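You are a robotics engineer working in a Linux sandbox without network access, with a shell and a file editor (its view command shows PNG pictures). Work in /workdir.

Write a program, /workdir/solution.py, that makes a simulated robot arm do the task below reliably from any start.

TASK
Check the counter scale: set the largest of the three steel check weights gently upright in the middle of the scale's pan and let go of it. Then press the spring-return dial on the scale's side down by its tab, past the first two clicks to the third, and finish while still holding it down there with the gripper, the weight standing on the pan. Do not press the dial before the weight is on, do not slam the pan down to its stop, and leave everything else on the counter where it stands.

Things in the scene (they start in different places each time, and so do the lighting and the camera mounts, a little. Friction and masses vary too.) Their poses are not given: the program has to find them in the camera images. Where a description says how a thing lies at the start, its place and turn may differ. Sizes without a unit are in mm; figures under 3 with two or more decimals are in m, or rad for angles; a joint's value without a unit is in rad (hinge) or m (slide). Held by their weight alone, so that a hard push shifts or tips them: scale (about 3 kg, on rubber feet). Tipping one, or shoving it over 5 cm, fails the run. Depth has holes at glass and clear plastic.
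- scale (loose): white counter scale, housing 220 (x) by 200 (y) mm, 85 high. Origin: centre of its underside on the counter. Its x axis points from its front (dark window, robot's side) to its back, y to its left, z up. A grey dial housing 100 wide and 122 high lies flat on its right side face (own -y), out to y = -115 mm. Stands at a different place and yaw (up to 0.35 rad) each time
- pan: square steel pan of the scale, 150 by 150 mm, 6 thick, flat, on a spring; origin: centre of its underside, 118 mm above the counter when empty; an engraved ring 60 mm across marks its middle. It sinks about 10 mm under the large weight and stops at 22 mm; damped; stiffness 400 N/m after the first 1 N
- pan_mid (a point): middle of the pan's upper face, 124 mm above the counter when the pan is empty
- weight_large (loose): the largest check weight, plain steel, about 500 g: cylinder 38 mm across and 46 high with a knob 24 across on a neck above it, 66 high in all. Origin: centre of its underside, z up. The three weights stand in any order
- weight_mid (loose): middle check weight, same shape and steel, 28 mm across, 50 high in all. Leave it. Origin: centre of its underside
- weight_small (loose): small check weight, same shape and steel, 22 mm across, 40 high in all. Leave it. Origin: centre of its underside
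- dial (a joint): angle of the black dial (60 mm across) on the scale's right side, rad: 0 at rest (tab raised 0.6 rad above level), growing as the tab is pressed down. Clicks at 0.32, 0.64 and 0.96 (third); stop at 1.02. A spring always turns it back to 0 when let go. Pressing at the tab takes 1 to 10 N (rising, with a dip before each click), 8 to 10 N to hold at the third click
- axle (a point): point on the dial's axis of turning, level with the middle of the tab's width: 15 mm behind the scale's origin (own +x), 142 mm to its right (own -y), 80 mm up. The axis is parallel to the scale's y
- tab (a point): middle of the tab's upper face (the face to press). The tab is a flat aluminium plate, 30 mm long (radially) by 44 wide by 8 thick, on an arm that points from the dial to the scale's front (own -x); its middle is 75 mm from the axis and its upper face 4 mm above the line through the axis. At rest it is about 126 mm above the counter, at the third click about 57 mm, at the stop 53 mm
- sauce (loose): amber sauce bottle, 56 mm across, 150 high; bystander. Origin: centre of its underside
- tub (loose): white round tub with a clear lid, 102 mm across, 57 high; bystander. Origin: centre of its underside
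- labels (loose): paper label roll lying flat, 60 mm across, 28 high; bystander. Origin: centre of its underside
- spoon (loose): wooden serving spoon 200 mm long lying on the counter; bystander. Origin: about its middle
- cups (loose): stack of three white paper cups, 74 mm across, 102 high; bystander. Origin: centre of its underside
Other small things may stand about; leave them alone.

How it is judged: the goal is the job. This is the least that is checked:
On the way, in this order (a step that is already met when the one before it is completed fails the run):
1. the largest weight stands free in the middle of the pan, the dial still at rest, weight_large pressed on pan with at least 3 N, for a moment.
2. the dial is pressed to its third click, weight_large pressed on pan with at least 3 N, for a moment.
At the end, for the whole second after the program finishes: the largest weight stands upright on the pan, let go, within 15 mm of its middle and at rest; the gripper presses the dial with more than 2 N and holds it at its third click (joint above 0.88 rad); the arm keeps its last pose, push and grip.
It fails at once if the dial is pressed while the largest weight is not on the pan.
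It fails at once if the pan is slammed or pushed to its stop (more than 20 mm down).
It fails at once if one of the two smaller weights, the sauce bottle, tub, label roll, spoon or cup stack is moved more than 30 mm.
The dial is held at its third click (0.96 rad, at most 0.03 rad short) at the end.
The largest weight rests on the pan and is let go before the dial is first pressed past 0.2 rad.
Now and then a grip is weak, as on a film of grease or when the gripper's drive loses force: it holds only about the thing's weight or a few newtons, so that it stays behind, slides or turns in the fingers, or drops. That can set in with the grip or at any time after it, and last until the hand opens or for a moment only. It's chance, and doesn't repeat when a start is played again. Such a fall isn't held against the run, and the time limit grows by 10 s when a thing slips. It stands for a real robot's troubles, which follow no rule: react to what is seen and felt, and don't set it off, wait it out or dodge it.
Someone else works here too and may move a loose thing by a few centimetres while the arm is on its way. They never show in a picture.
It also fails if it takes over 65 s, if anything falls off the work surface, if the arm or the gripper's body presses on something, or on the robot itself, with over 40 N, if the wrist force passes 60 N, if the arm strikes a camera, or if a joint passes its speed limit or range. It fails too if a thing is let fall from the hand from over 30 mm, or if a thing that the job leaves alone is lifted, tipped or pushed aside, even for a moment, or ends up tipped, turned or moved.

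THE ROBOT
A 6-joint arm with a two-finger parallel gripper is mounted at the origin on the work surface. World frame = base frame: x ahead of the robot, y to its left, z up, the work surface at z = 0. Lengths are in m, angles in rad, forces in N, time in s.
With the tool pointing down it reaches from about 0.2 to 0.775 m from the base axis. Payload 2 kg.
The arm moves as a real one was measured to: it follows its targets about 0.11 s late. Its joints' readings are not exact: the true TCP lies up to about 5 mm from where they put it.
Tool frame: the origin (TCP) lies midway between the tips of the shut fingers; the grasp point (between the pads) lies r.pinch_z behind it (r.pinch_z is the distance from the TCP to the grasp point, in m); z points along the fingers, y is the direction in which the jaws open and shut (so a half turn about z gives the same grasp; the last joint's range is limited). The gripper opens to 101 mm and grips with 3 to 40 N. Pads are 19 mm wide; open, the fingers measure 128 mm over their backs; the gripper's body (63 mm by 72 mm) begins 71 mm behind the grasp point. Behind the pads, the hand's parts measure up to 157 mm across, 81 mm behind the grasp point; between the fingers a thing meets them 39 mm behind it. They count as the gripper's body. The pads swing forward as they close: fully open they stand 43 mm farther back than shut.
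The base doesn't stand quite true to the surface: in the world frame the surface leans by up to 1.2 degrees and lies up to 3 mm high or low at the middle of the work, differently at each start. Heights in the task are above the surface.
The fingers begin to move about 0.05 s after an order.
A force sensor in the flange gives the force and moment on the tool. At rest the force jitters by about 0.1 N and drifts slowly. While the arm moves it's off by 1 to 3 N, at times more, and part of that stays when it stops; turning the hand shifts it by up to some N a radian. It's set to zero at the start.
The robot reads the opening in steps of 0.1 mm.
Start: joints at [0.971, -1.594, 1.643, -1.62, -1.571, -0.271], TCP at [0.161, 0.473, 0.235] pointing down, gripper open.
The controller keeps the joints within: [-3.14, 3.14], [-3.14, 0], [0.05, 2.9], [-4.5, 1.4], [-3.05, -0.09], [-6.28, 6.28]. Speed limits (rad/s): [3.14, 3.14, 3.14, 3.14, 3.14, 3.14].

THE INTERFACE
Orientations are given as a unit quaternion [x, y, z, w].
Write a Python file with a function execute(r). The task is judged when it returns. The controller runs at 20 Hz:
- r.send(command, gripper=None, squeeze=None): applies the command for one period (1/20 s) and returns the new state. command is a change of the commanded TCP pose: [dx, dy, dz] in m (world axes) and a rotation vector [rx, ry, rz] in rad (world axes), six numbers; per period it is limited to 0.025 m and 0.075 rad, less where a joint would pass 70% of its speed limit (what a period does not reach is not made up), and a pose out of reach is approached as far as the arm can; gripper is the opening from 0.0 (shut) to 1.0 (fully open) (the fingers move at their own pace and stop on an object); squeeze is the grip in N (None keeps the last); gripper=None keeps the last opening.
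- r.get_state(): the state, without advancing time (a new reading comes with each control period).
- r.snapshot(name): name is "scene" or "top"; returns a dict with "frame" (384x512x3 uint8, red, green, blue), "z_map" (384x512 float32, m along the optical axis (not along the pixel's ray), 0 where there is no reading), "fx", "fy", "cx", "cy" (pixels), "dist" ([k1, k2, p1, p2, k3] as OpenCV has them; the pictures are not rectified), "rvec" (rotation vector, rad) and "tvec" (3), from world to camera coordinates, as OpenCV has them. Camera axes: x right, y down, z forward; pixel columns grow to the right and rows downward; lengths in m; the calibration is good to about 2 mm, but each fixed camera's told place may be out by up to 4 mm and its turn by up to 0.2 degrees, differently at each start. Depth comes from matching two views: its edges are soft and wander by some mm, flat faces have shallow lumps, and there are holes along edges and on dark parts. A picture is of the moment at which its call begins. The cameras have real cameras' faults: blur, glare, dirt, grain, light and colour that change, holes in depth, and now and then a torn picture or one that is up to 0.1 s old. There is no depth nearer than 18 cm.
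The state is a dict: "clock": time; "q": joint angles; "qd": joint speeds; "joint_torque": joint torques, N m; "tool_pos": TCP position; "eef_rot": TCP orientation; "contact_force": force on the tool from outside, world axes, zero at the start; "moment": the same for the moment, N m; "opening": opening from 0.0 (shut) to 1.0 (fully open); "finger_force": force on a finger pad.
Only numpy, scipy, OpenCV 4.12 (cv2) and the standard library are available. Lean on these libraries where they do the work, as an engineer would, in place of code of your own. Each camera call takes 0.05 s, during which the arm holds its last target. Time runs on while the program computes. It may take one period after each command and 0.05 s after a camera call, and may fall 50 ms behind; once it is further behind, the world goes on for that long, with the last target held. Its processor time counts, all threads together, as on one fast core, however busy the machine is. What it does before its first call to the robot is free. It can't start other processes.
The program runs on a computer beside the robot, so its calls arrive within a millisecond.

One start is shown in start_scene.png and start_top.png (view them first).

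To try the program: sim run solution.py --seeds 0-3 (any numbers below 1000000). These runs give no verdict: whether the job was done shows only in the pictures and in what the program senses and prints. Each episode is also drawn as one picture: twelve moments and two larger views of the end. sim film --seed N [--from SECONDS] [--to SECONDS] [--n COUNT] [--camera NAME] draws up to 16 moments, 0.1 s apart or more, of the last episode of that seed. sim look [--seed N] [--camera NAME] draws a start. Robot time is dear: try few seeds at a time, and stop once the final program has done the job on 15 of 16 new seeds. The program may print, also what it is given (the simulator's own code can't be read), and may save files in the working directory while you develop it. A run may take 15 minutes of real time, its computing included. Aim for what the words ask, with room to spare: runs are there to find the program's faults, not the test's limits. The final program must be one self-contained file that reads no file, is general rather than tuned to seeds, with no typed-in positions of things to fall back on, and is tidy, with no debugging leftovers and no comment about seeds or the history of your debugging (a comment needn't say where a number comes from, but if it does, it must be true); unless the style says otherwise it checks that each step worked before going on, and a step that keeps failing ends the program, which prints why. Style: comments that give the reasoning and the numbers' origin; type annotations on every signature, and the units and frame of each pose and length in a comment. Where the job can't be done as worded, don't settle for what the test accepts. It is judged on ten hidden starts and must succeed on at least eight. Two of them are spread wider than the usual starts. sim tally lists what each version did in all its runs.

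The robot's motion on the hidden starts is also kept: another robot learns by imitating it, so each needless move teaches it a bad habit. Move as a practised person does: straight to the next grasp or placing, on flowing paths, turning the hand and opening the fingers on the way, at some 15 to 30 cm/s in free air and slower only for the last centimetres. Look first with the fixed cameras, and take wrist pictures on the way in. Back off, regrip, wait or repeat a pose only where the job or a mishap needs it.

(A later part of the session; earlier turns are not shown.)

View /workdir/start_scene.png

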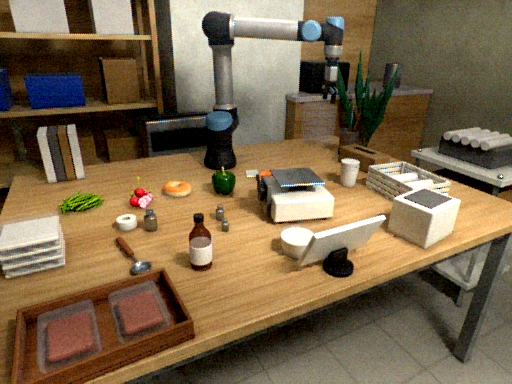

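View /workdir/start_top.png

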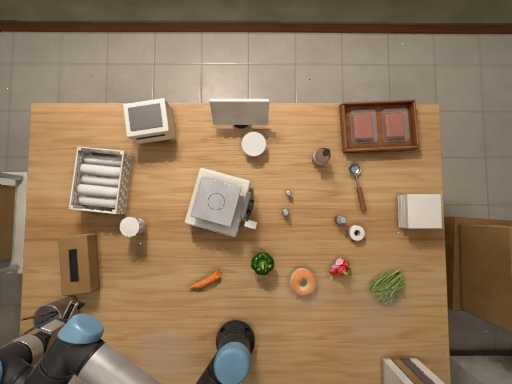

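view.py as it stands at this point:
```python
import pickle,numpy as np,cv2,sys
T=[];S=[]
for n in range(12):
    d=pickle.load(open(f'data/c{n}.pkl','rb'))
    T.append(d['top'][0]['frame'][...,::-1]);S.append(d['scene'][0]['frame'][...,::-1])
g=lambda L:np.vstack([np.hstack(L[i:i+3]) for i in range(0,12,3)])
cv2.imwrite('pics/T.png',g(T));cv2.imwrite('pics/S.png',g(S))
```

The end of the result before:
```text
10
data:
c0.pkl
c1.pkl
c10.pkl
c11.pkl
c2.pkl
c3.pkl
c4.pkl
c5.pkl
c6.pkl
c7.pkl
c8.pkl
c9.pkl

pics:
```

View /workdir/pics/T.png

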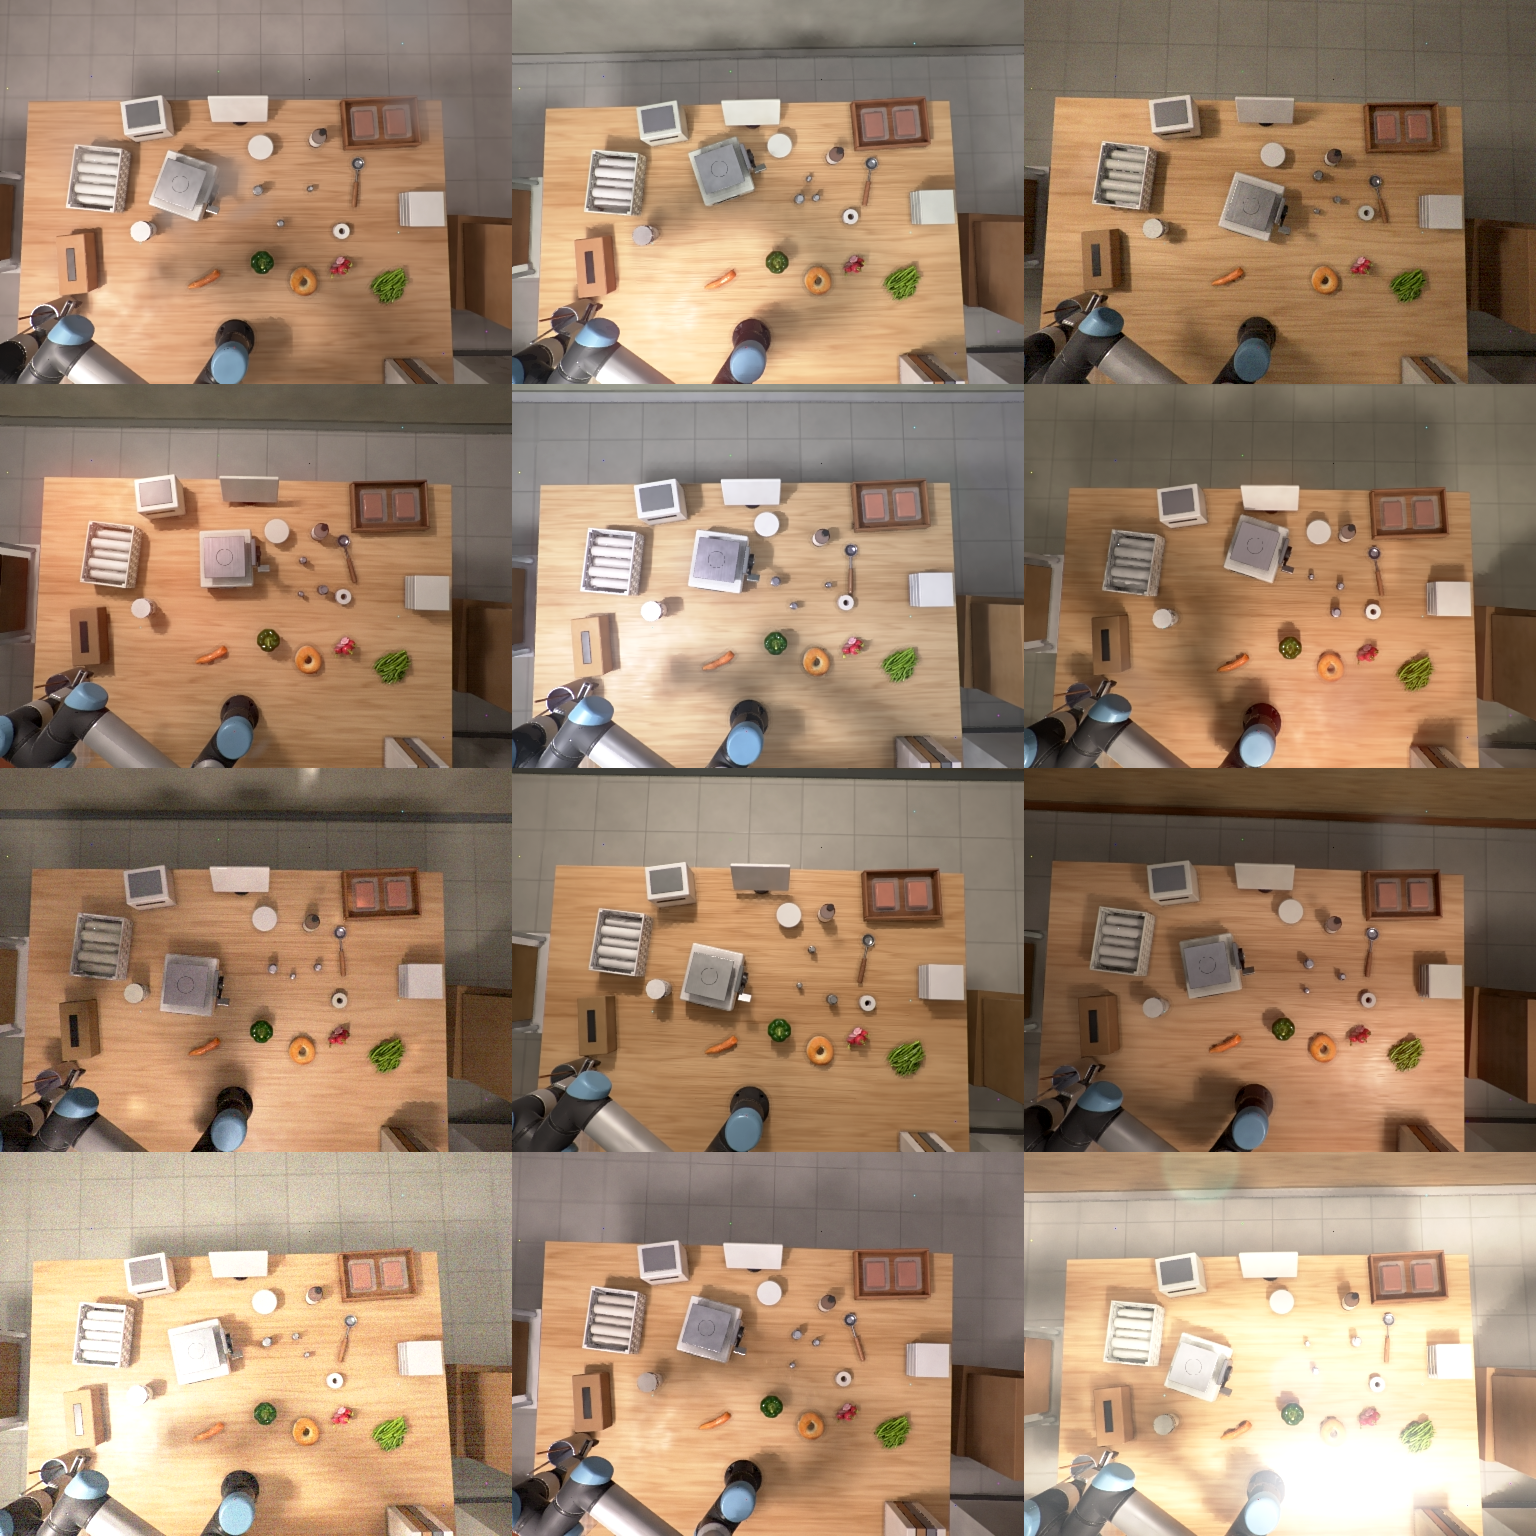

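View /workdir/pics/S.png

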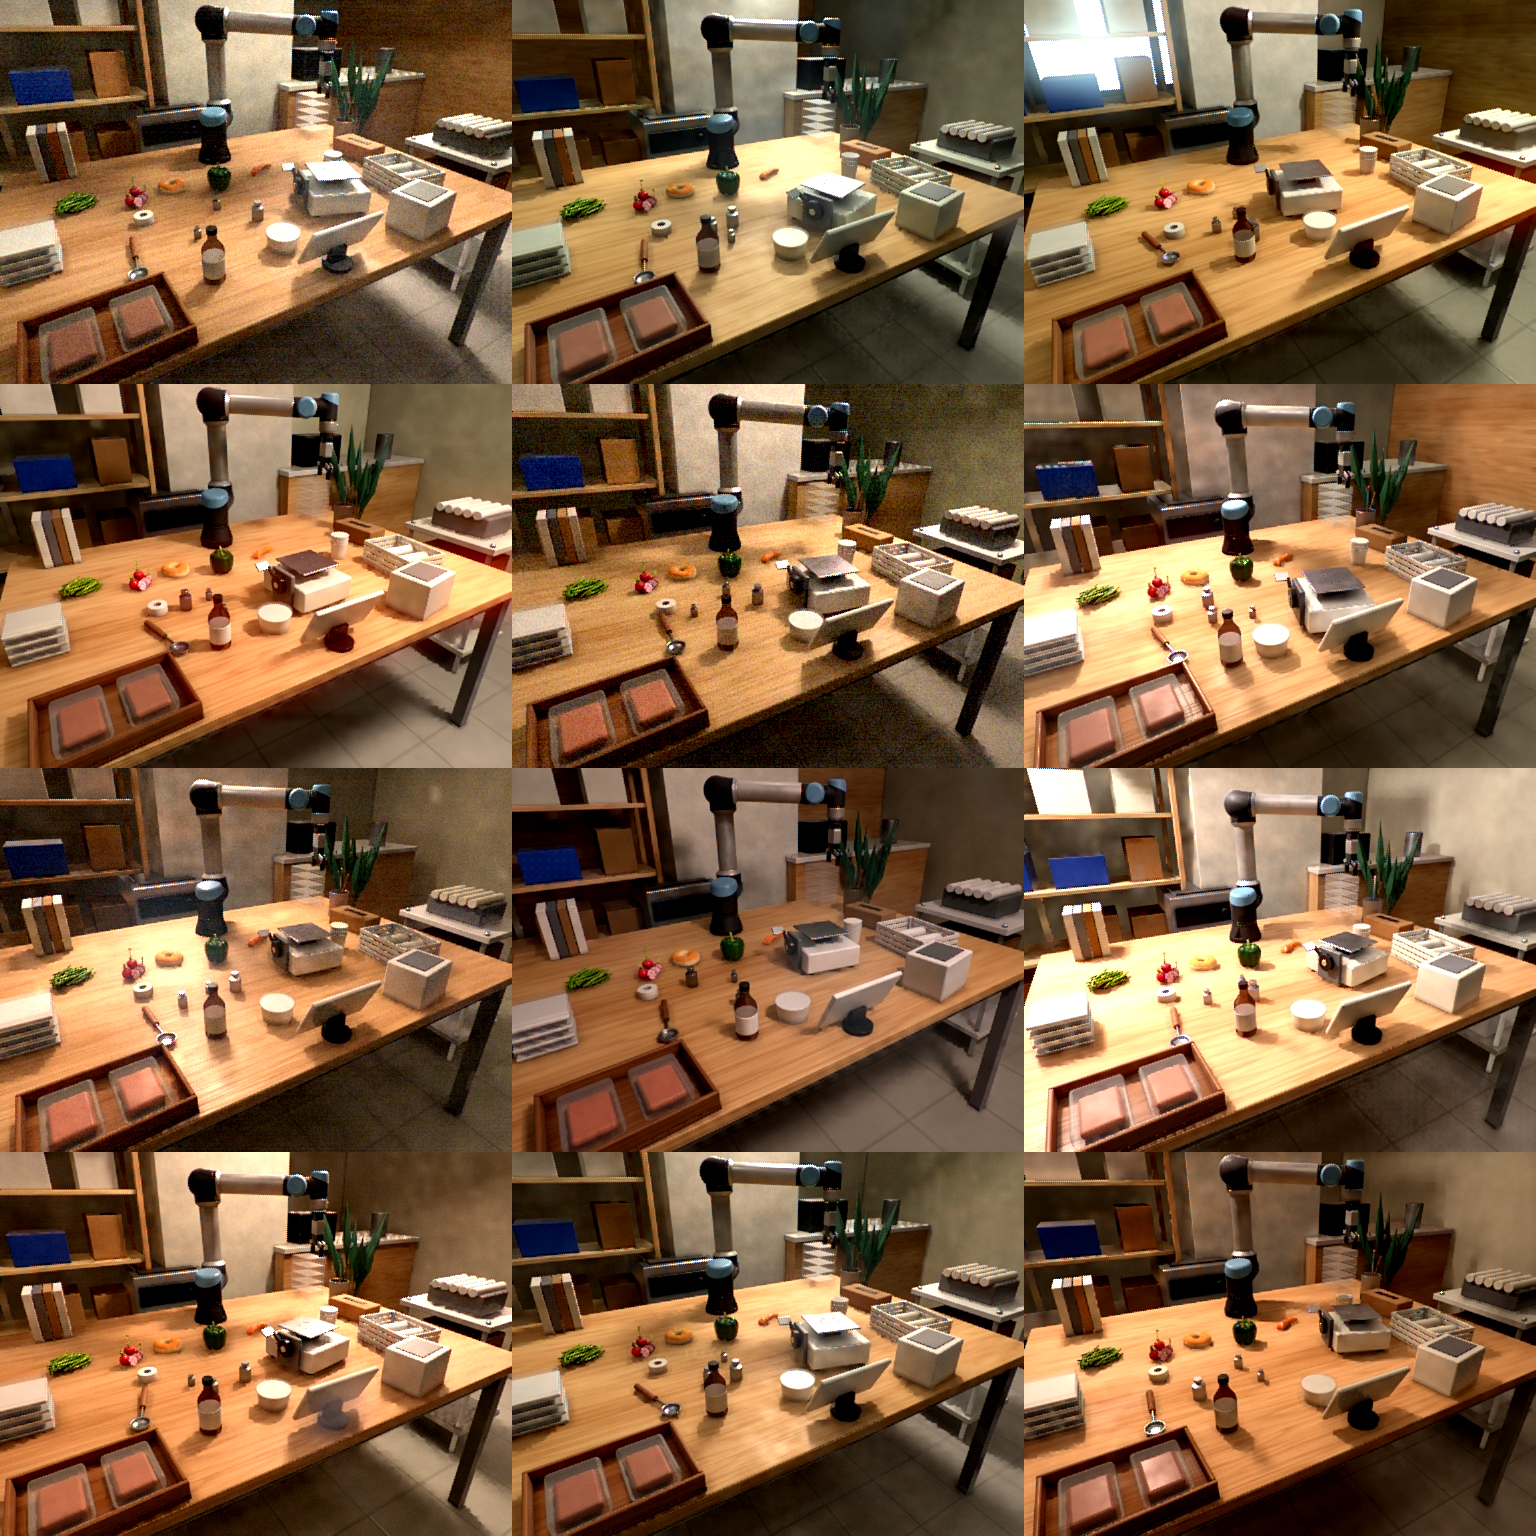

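```bash
cd /workdir; cat > lib.py <<'E'
import pickle,numpy as np,cv2
def load(n): return pickle.load(open(f'data/c{n}.pkl','rb'))
def cloud(s,z=None):
    z=s['z_map'] if z is None else z
    K=np.array([[s['fx'],0,s['cx']],[0,s['fy'],s['cy']],[0,0,1]])
    v,u=np.mgrid[:384,:512]
    p=cv2.undistortPoints(np.stack([u,v],-1).reshape(-1,1,2).astype(np.float32),K,s['dist']).reshape(384,512,2)
    P=np.dstack([p*z[...,None],z]);R=cv2.Rodrigues(np.array(s['rvec']))[0]
    W=(P-s['tvec'])@R; W[z==0]=np.nan
    return W
E
cat > view.py <<'E'
from lib import *
rows=[]
for n in [0,1,8,11]:
    d=load(n);s=d['top'][0];W=cloud(s)
    R=cv2.Rodrigues(s['rvec'])[0];print(-R.T@s['tvec'], -cv2.Rodrigues(d['scene'][0]['rvec'])[0].T@d['scene'][0]['tvec'])
    h=cv2.applyColorMap(np.clip(np.nan_to_num(W[...,2]+.02)/.17*255,0,255).astype(np.uint8),cv2.COLORMAP_TURBO);h[s['z_map']==0]=0
    c=lambda a:cv2.resize(a[130:250,130:370],None,fx=4,fy=4,interpolation=cv2.INTER_NEAREST)
    rows.append(np.hstack([c(s['frame'][...,::-1]),c(h)]))
    print(np.nanstd(W[230:250,150:250,2]), np.nanstd((W-cloud(d['top'][1]))[230:250,150:250,2]))
cv2.imwrite('pics/a.png',np.vstack(rows))
E
python3 view.py
```

View /workdir/pics/a.png

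```text
[ 0.49112772 -0.09836486  1.23863196] [ 1.41550738 -0.5646905   0.57353858]
0.009551137654437287 0.005226836177452171
[ 0.49653155 -0.07337703  1.25982592] [ 1.42605066 -0.57968863  0.52623206]
0.004021484249926694 0.005386147430438441
[ 0.5153476  -0.06260214  1.2530027 ] [ 1.4511743  -0.55936305  0.53288565]
0.004901598252885046 0.005537070382636446
[ 0.47283873 -0.07389742  1.26516511] [ 1.40600213 -0.5386774   0.57007754]
0.04890012551657218 0.0058428805950964955
```

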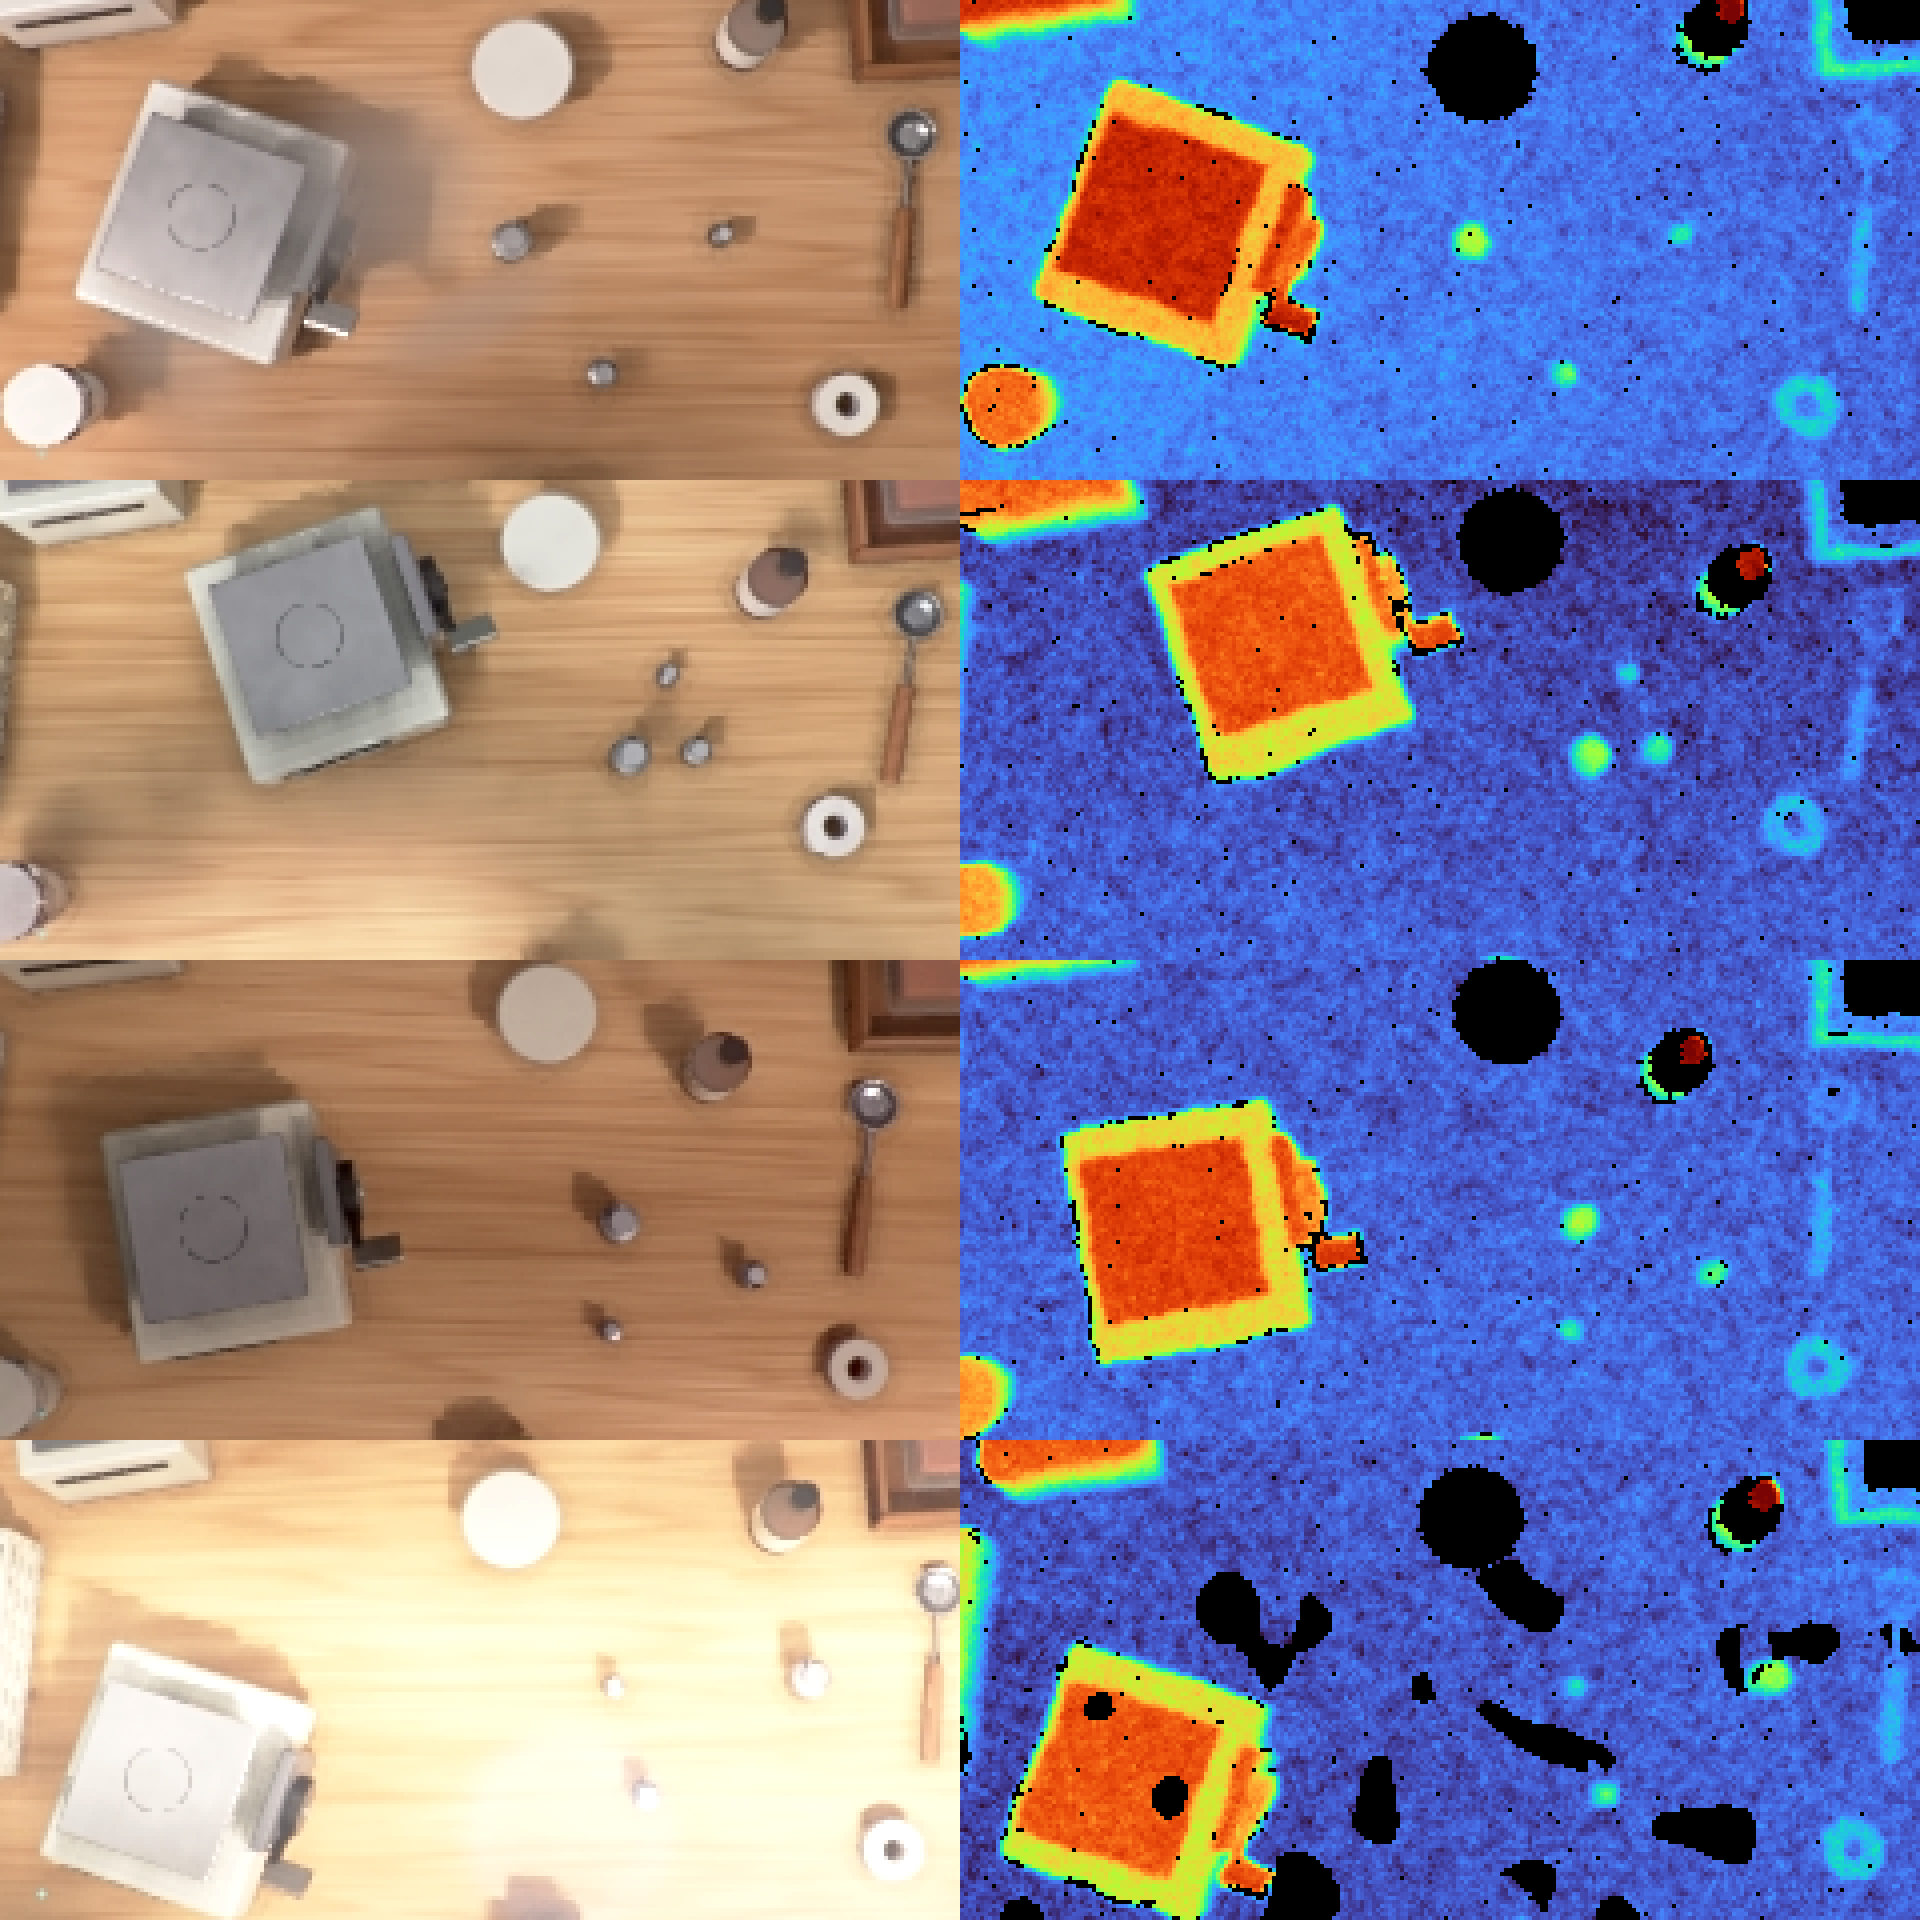

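```bash
cd /workdir; cat > view.py <<'E'
from lib import *
rows=[]
def hm(s):
    W=cloud(s)
    h=cv2.applyColorMap(np.clip(np.nan_to_num(W[...,2]+.02)/.17*255,0,255).astype(np.uint8),cv2.COLORMAP_TURBO);h[s['z_map']==0]=0
    return h
for n in [11,9,4,6]:
    d=load(n)
    c=lambda a:cv2.resize(a[130:250,130:370],None,fx=2.5,fy=2.5,interpolation=cv2.INTER_NEAREST)
    rows.append(np.hstack([c(hm(s)) for s in d['top']]))
for n in [0,5,11]:
    d=load(n)
    c=lambda a:cv2.resize(a[150:270,150:390],None,fx=2.5,fy=2.5,interpolation=cv2.INTER_NEAREST)
    rows.append(np.hstack([c(d['scene'][0]['frame'][...,::-1])]+[c(hm(s)) for s in d['scene'][:2]]))
cv2.imwrite('pics/a.png',np.vstack(rows))
E
python3 view.py
```

View /workdir/pics/a.png

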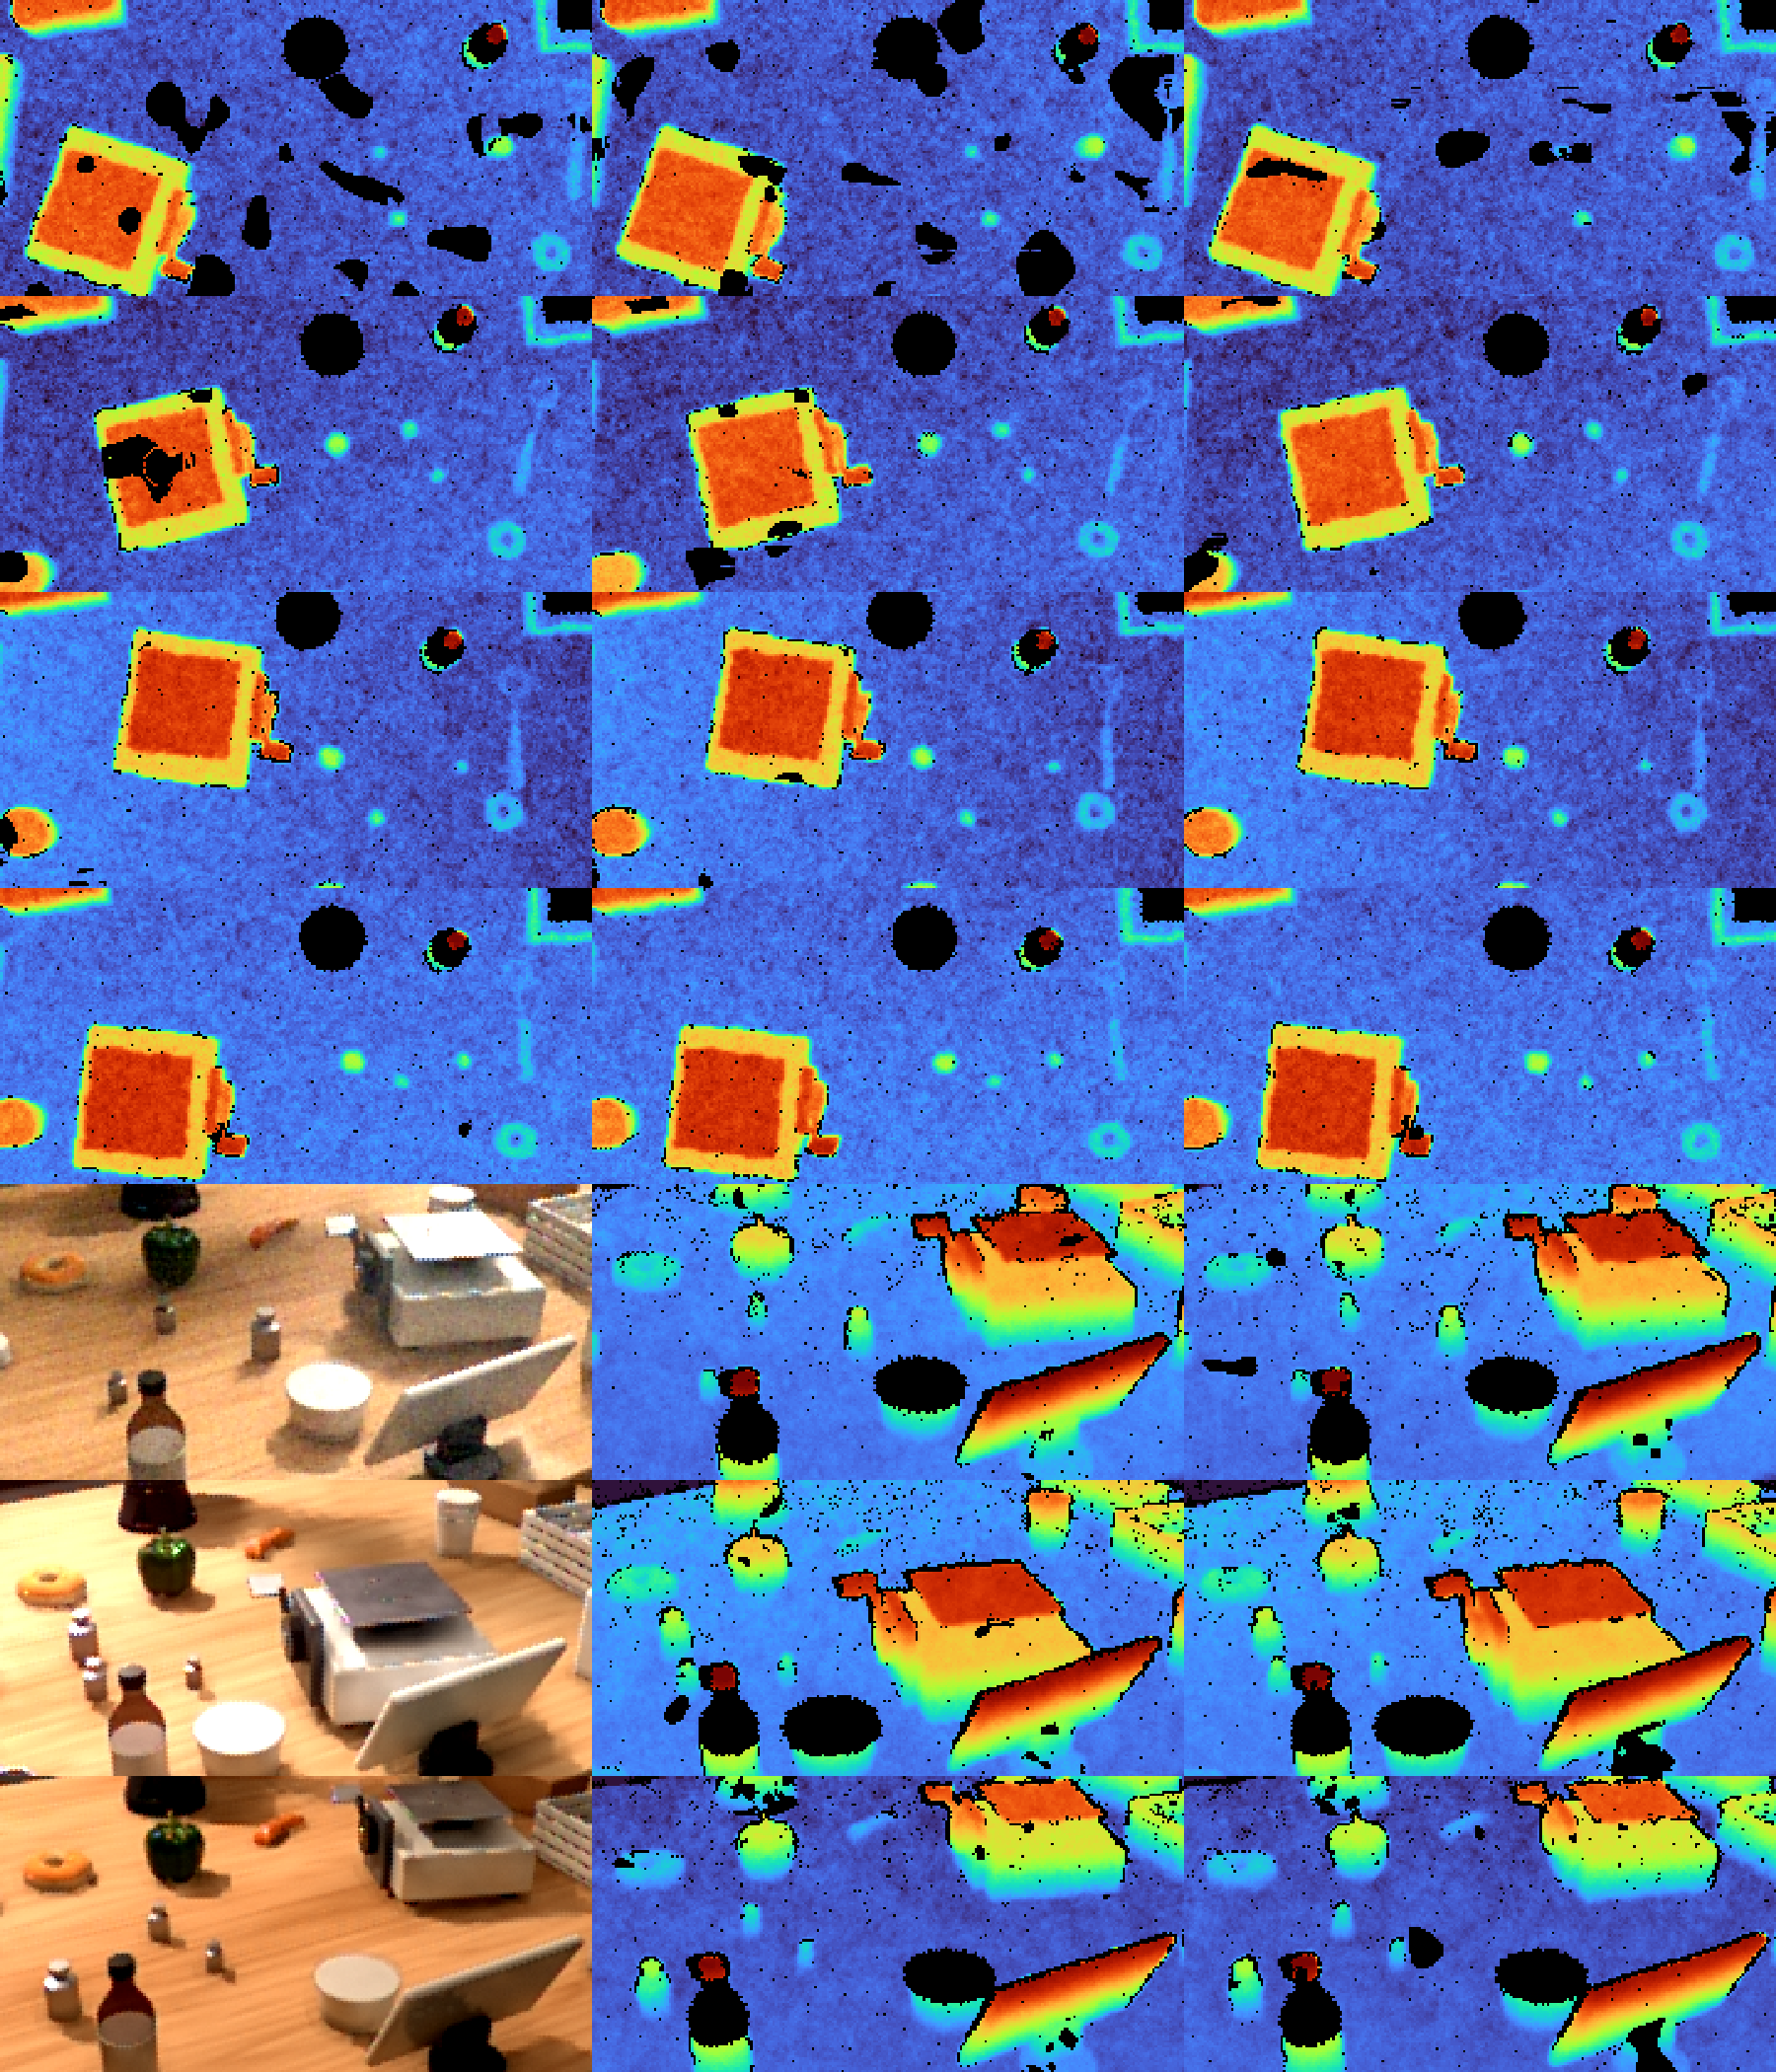

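```bash
cd /workdir; cat > geo.py <<'E'
import numpy as np, pickle
from scipy.spatial.transform import Rotation as Ro
def execute(r):
    s=r.get_state(); p=s['tool_pos'].copy(); R=Ro.from_quat(s['eef_rot']); log=[];pics=[]
    def go(p1,R1,T,g=None):
        nonlocal p,R
        p0,R0=p,R; w=(R1*R0.inv()).as_rotvec(); n=int(T*20)
        for i in range(1,n+7):
            t=min(1,i/n); t=t**3*(10-15*t+6*t*t)
            pn=p0+(np.array(p1)-p0)*t; Rn=Ro.from_rotvec(w*t)*R0
            s=r.send(np.r_[pn-p,(Rn*R.inv()).as_rotvec()],g); p,R=pn,Rn
            log.append((p,R.as_quat(),s))
    Ra=Ro.from_matrix(np.array([[0,0,-1],[0,1,0],[1,0,0]]).T)
    Rb=Ro.from_rotvec([np.pi,0,0])*Ra
    if (Rb*R.inv()).magnitude()<(Ra*R.inv()).magnitude(): Ra=Rb
    P=[0.60,-0.08,0.75]
    go(P,Ra,4.5)
    for g in (1,.65,.376,0):
        go(P,Ra,.5,g); pics.append((r.get_state(),[r.snapshot('top') for _ in range(2)]))
    go(P,Ro.from_rotvec([np.pi/2,0,0])*Ra,2.2); pics.append((r.get_state(),[r.snapshot('top') for _ in range(2)]))
    pickle.dump((log,pics),open('/workdir/geo.pkl','wb'))
E
sim run geo.py --seeds 7; cat > view.py <<'E'
from lib import *
log,pics=pickle.load(open('geo.pkl','rb'))
np.set_printoptions(precision=4,suppress=True,linewidth=200)
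for p,q,s in log[::3]: print(round(s['clock'],2),p,(s['tool_pos']-p)*1e3,s['contact_force'].round(2),s['opening'],round(s['finger_force'],1))
rows=[]
for st,(s,s2) in pics:
    R=cv2.Rodrigues(s['rvec'])[0];K=np.array([[s['fx'],0,s['cx']],[0,s['fy'],s['cy']],[0,0,1]])
    a,b=np.meshgrid(np.arange(-200,200)*.0005,np.arange(40,-460,-1)*.0005)
    P=st['tool_pos']+np.stack([b,-a,0*a],-1)
    uv=cv2.projectPoints(P.reshape(-1,3),s['rvec'],s['tvec'],K,s['dist'])[0].reshape(*a.shape,2).astype(np.float32)
    im=cv2.remap(s['frame'][...,::-1].copy(),uv,None,cv2.INTER_CUBIC)
    z=cv2.remap(np.nan_to_num(cloud(s)[...,2],nan=-1).astype(np.float32),uv,None,cv2.INTER_NEAREST)
    h=cv2.applyColorMap(np.clip((z-.70)/.1*255,0,255).astype(np.uint8),cv2.COLORMAP_TURBO);h[z<-.9]=0
    for i in(im,h):
        for k in range(0,500,40): i[k,::4]=(0,255,0)
        for k in range(0,400,40): i[::4,k]=(0,255,0)
    rows.append(np.vstack([im,h]))
cv2.imwrite('pics/a.png',np.hstack(rows))
E
python3 view.py
```

View /workdir/pics/a.png

```text
seed 7: ran (12.3 s)
  peaks (forces smoothed over 0.04 s; joint_speed as a share of its limit): {'wrist_N': 0.29, 'joint_speed': 0.53}
seed 7 drawn, picture: /workdir/pics/film_13_7.png
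1 run
0.05 [0.1615 0.4732 0.235 ] [-0.0053 -0.0129 -0.0211] [-0.07  0.29 -0.11] 1.0 0.0
0.2 [0.1618 0.4728 0.2354] [-0.2766  0.3338 -0.3285] [-0.2  -0.11  0.08] 1.0 0.0
0.35 [0.1633 0.4709 0.2371] [-1.0344  1.3111 -1.2412] [ 0.15  0.73 -0.24] 1.0 0.0
0.5 [0.1665 0.4668 0.2409] [-2.2372  2.811  -2.6954] [-0.44  0.7   0.37] 1.0 0.0
0.65 [0.172  0.46   0.2473] [-3.758   4.6967 -4.5192] [-0.79  0.27 -0.73] 1.0 0.0
0.8 [0.18   0.4498 0.2568] [-5.4543  6.9054 -6.4869] [-0.62  0.13 -2.02] 1.0 0.0
0.95 [0.1907 0.4363 0.2694] [-7.2601  9.2604 -8.6248] [-0.86  0.21  0.69] 1.0 0.0
1.1 [0.2043 0.4191 0.2853] [ -9.1122  11.6628 -10.8294] [ 0.11  0.35 -0.22] 1.0 0.0
1.25 [0.2206 0.3986 0.3045] [-10.9048  14.0456 -12.9526] [-0.69  0.04 -0.49] 1.0 0.0
1.4 [0.2395 0.3747 0.3267] [-12.5908  16.2638 -14.9808] [-0.63 -0.61 -1.  ] 1.0 0.0
1.55 [0.2608 0.3479 0.3517] [-14.1141  18.318  -16.7973] [-0.58 -2.32  2.08] 1.0 0.0
1.7 [0.2842 0.3184 0.3791] [-15.421   20.0733 -18.3902] [ 0.11 -1.76  0.78] 1.0 0.0
1.85 [0.3092 0.2869 0.4085] [-16.503   21.5178 -19.7343] [-3.34 -2.92  1.03] 1.0 0.0
2.0 [0.3354 0.2538 0.4393] [-17.3572  22.6191 -20.7432] [ 1.36 -1.83  0.6 ] 1.0 0.0
2.15 [0.3625 0.2196 0.4711] [-17.9766  23.3146 -21.4872] [-1.1  -1.94 -2.05] 1.0 0.0
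2.3 [0.3899 0.1851 0.5032] [-18.31    23.6573 -21.8812] [-2.1  -2.29  0.54] 1.0 0.0
2.45 [0.4171 0.1508 0.5352] [-18.2125  23.6034 -21.8437] [-1.1  -1.7   1.98] 1.0 0.0
2.6 [0.4437 0.1172 0.5664] [-17.5754  22.9906 -21.2121] [-3.33 -3.9   1.72] 1.0 0.0
2.75 [0.4691 0.0851 0.5963] [-16.5787  21.7327 -20.0124] [-1.03 -3.66  1.42] 1.0 0.0
2.9 [0.4931 0.0549 0.6244] [-15.5124  20.0477 -18.5461] [-5.19 -3.32 -0.22] 1.0 0.0
3.05 [0.5151 0.0272 0.6502] [-14.3378  18.2125 -17.0139] [-2.98 -3.13 -0.1 ] 1.0 0.0
3.2 [0.5348 0.0023 0.6734] [-12.9579  16.2401 -15.3556] [-3.76 -4.97  0.95] 1.0 0.0
3.35 [ 0.552  -0.0194  0.6936] [-11.3447  14.1854 -13.496 ] [-4.33 -3.7   0.71] 1.0 0.0
3.5 [ 0.5665 -0.0377  0.7106] [ -9.5666  11.9606 -11.4397] [-5.11 -3.41  0.61] 1.0 0.0
3.65 [ 0.5782 -0.0525  0.7244] [-7.6963  9.644  -9.2679] [-5.15 -3.39  0.14] 1.0 0.0
3.8 [ 0.5871 -0.0637  0.7349] [-5.8453  7.323  -7.0959] [-4.71 -3.82 -0.81] 1.0 0.0
3.95 [ 0.5934 -0.0717  0.7422] [-4.1069  5.1549 -4.9884] [-5.03 -4.35  0.61] 1.0 0.0
4.1 [ 0.5973 -0.0766  0.7468] [-2.5276  3.2026 -3.1429] [-5.48 -3.67  0.04] 1.0 0.0
4.25 [ 0.5993 -0.0791  0.7492] [-1.2628  1.6024 -1.6248] [-5.53 -4.27 -0.64] 1.0 0.0
4.4 [ 0.6    -0.0799  0.7499] [-0.3965  0.4989 -0.5423] [-5.15 -3.63 -0.43] 1.0 0.0
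4.55 [ 0.6  -0.08  0.75] [-0.0473  0.039  -0.0621] [-4.68 -2.98  0.02] 1.0 0.0
4.7 [ 0.6  -0.08  0.75] [-0.0038 -0.0202 -0.0004] [-4.88 -2.86  0.01] 1.0 0.0
4.85 [ 0.6  -0.08  0.75] [-0.0079 -0.0161  0.0154] [-4.74 -2.66  0.17] 1.0 0.0
5.0 [ 0.6  -0.08  0.75] [-0.0073 -0.0209  0.008 ] [-4.96 -2.84  0.23] 1.0 0.0
5.15 [ 0.6  -0.08  0.75] [ 0.008  -0.0079 -0.0119] [-4.86 -2.96  0.05] 1.0 0.0
5.3 [ 0.6  -0.08  0.75] [ 0.001  -0.0251 -0.008 ] [-4.8  -2.74  0.11] 1.0 0.0
5.45 [ 0.6  -0.08  0.75] [-0.0085  0.0049  0.0109] [-4.93 -2.74  0.32] 1.0 0.0
5.6 [ 0.6  -0.08  0.75] [-0.0142  0.0066  0.0212] [-4.88 -2.55  0.17] 1.0 0.0
5.85 [ 0.6  -0.08  0.75] [-0.013  -0.0109  0.0064] [-4.96 -2.75  0.18] 0.9380952380952381 0.0
6.0 [ 0.6  -0.08  0.75] [-0.0147 -0.0092  0.012 ] [-4.7  -2.69 -0.15] 0.780952380952381 0.0
6.15 [ 0.6  -0.08  0.75] [-0.0053  0.0016 -0.0021] [-4.58 -2.56  0.06] 0.6499999999999999 0.0
6.3 [ 0.6  -0.08  0.75] [-0.011  -0.0047  0.0183] [-4.93 -2.6   0.16] 0.6499999999999999 0.0
6.45 [ 0.6  -0.08  0.75] [-0.0031 -0.021  -0.005 ] [-4.86 -2.67 -0.03] 0.6499999999999999 0.0
6.7 [ 0.6  -0.08  0.75] [-0.0136  0.0019  0.0138] [-4.62 -2.77  0.32] 0.6 0.0
6.85 [ 0.6  -0.08  0.75] [ 0.0004 -0.0122 -0.0124] [-4.67 -2.62 -0.05] 0.41190476190476194 0.0
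7.0 [ 0.6  -0.08  0.75] [-0.0006 -0.0236 -0.0006] [-4.95 -2.77 -0.  ] 0.3761904761904762 0.0
7.15 [ 0.6  -0.08  0.75] [-0.0022 -0.0218  0.0051] [-5.08 -2.87  0.14] 0.3761904761904762 0.0
7.3 [ 0.6  -0.08  0.75] [0.0008 0.0036 0.0068] [-4.7  -2.61  0.05] 0.3761904761904762 0.0
7.55 [ 0.6  -0.08  0.75] [-0.0044  0.0007 -0.0049] [-4.8  -2.97  0.02] 0.3761904761904762 0.0
7.7 [ 0.6  -0.08  0.75] [-0.0038 -0.0162 -0.0004] [-4.68 -2.56  0.3 ] 0.2 0.0
7.85 [ 0.6  -0.08  0.75] [-0.006  -0.0017  0.0154] [-4.6  -2.56  0.15] 0.011904761904761906 0.0
8.0 [ 0.6  -0.08  0.75] [ 0.0025 -0.0227 -0.0153] [-4.89 -2.78  0.18] 0.0 0.0
8.15 [ 0.6  -0.08  0.75] [ 0.0084 -0.0165 -0.0211] [-4.78 -2.5  -0.04] -0.0 0.0
8.3 [ 0.6  -0.08  0.75] [-0.0035  0.0079  0.008 ] [-4.85 -2.72  0.  ] 0.0 0.0
8.55 [ 0.6  -0.08  0.75] [-0.0128 -0.0111  0.0211] [-4.48 -2.87  0.42] 0.0 0.0
8.7 [ 0.6  -0.08  0.75] [-0.003  -0.0129 -0.0022] [-4.98 -3.4  -0.34] -0.0 0.0
8.85 [ 0.6  -0.08  0.75] [ 0.001  -0.0211 -0.0079] [-4.86 -3.02 -1.03] 0.0 0.0
9.0 [ 0.6  -0.08  0.75] [-0.0126  0.0009  0.0257] [-5.26 -2.56 -0.75] 0.0 0.0
9.15 [ 0.6  -0.08  0.75] [-0.0071 -0.0049  0.0126] [-4.71 -3.66 -1.11] 0.0 0.0
9.3 [ 0.6  -0.08  0.75] [-0.0036  0.0039  0.0052] [-5.74 -4.26 -1.3 ] 0.0 0.0
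9.45 [ 0.6  -0.08  0.75] [-0.0098 -0.0183  0.0035] [-6.95 -4.55 -1.24] 0.0 0.0
9.6 [ 0.6  -0.08  0.75] [-0.0124 -0.0199  0.0109] [-5.81 -2.42 -1.02] 0.0 0.0
9.75 [ 0.6  -0.08  0.75] [-0.0067 -0.0137  0.0006] [-5.04 -4.09 -3.15] 0.0 0.0
9.9 [ 0.6  -0.08  0.75] [ 0.001  -0.0091 -0.0079] [-4.73 -4.96 -3.67] 0.0 0.0
10.05 [ 0.6  -0.08  0.75] [-0.0095  0.0055  0.0228] [-5.22 -3.86 -4.25] 0.0 0.0
10.2 [ 0.6  -0.08  0.75] [-0.0041 -0.0122 -0.005 ] [-5.95 -4.43 -5.77] 0.0 0.0
10.35 [ 0.6  -0.08  0.75] [-0.0015 -0.0147 -0.0006] [-5.5  -3.73 -5.6 ] 0.0 0.0
10.5 [ 0.6  -0.08  0.75] [-0.0024 -0.0139 -0.0106] [-5.37 -3.15 -4.44] 0.0 0.0
10.65 [ 0.6  -0.08  0.75] [-0.0056 -0.0064  0.0034] [-5.27 -3.22 -4.61] 0.0 0.0
10.8 [ 0.6  -0.08  0.75] [-0.0014 -0.0067  0.0023] [-5.49 -3.49 -4.79] 0.0 0.0
```

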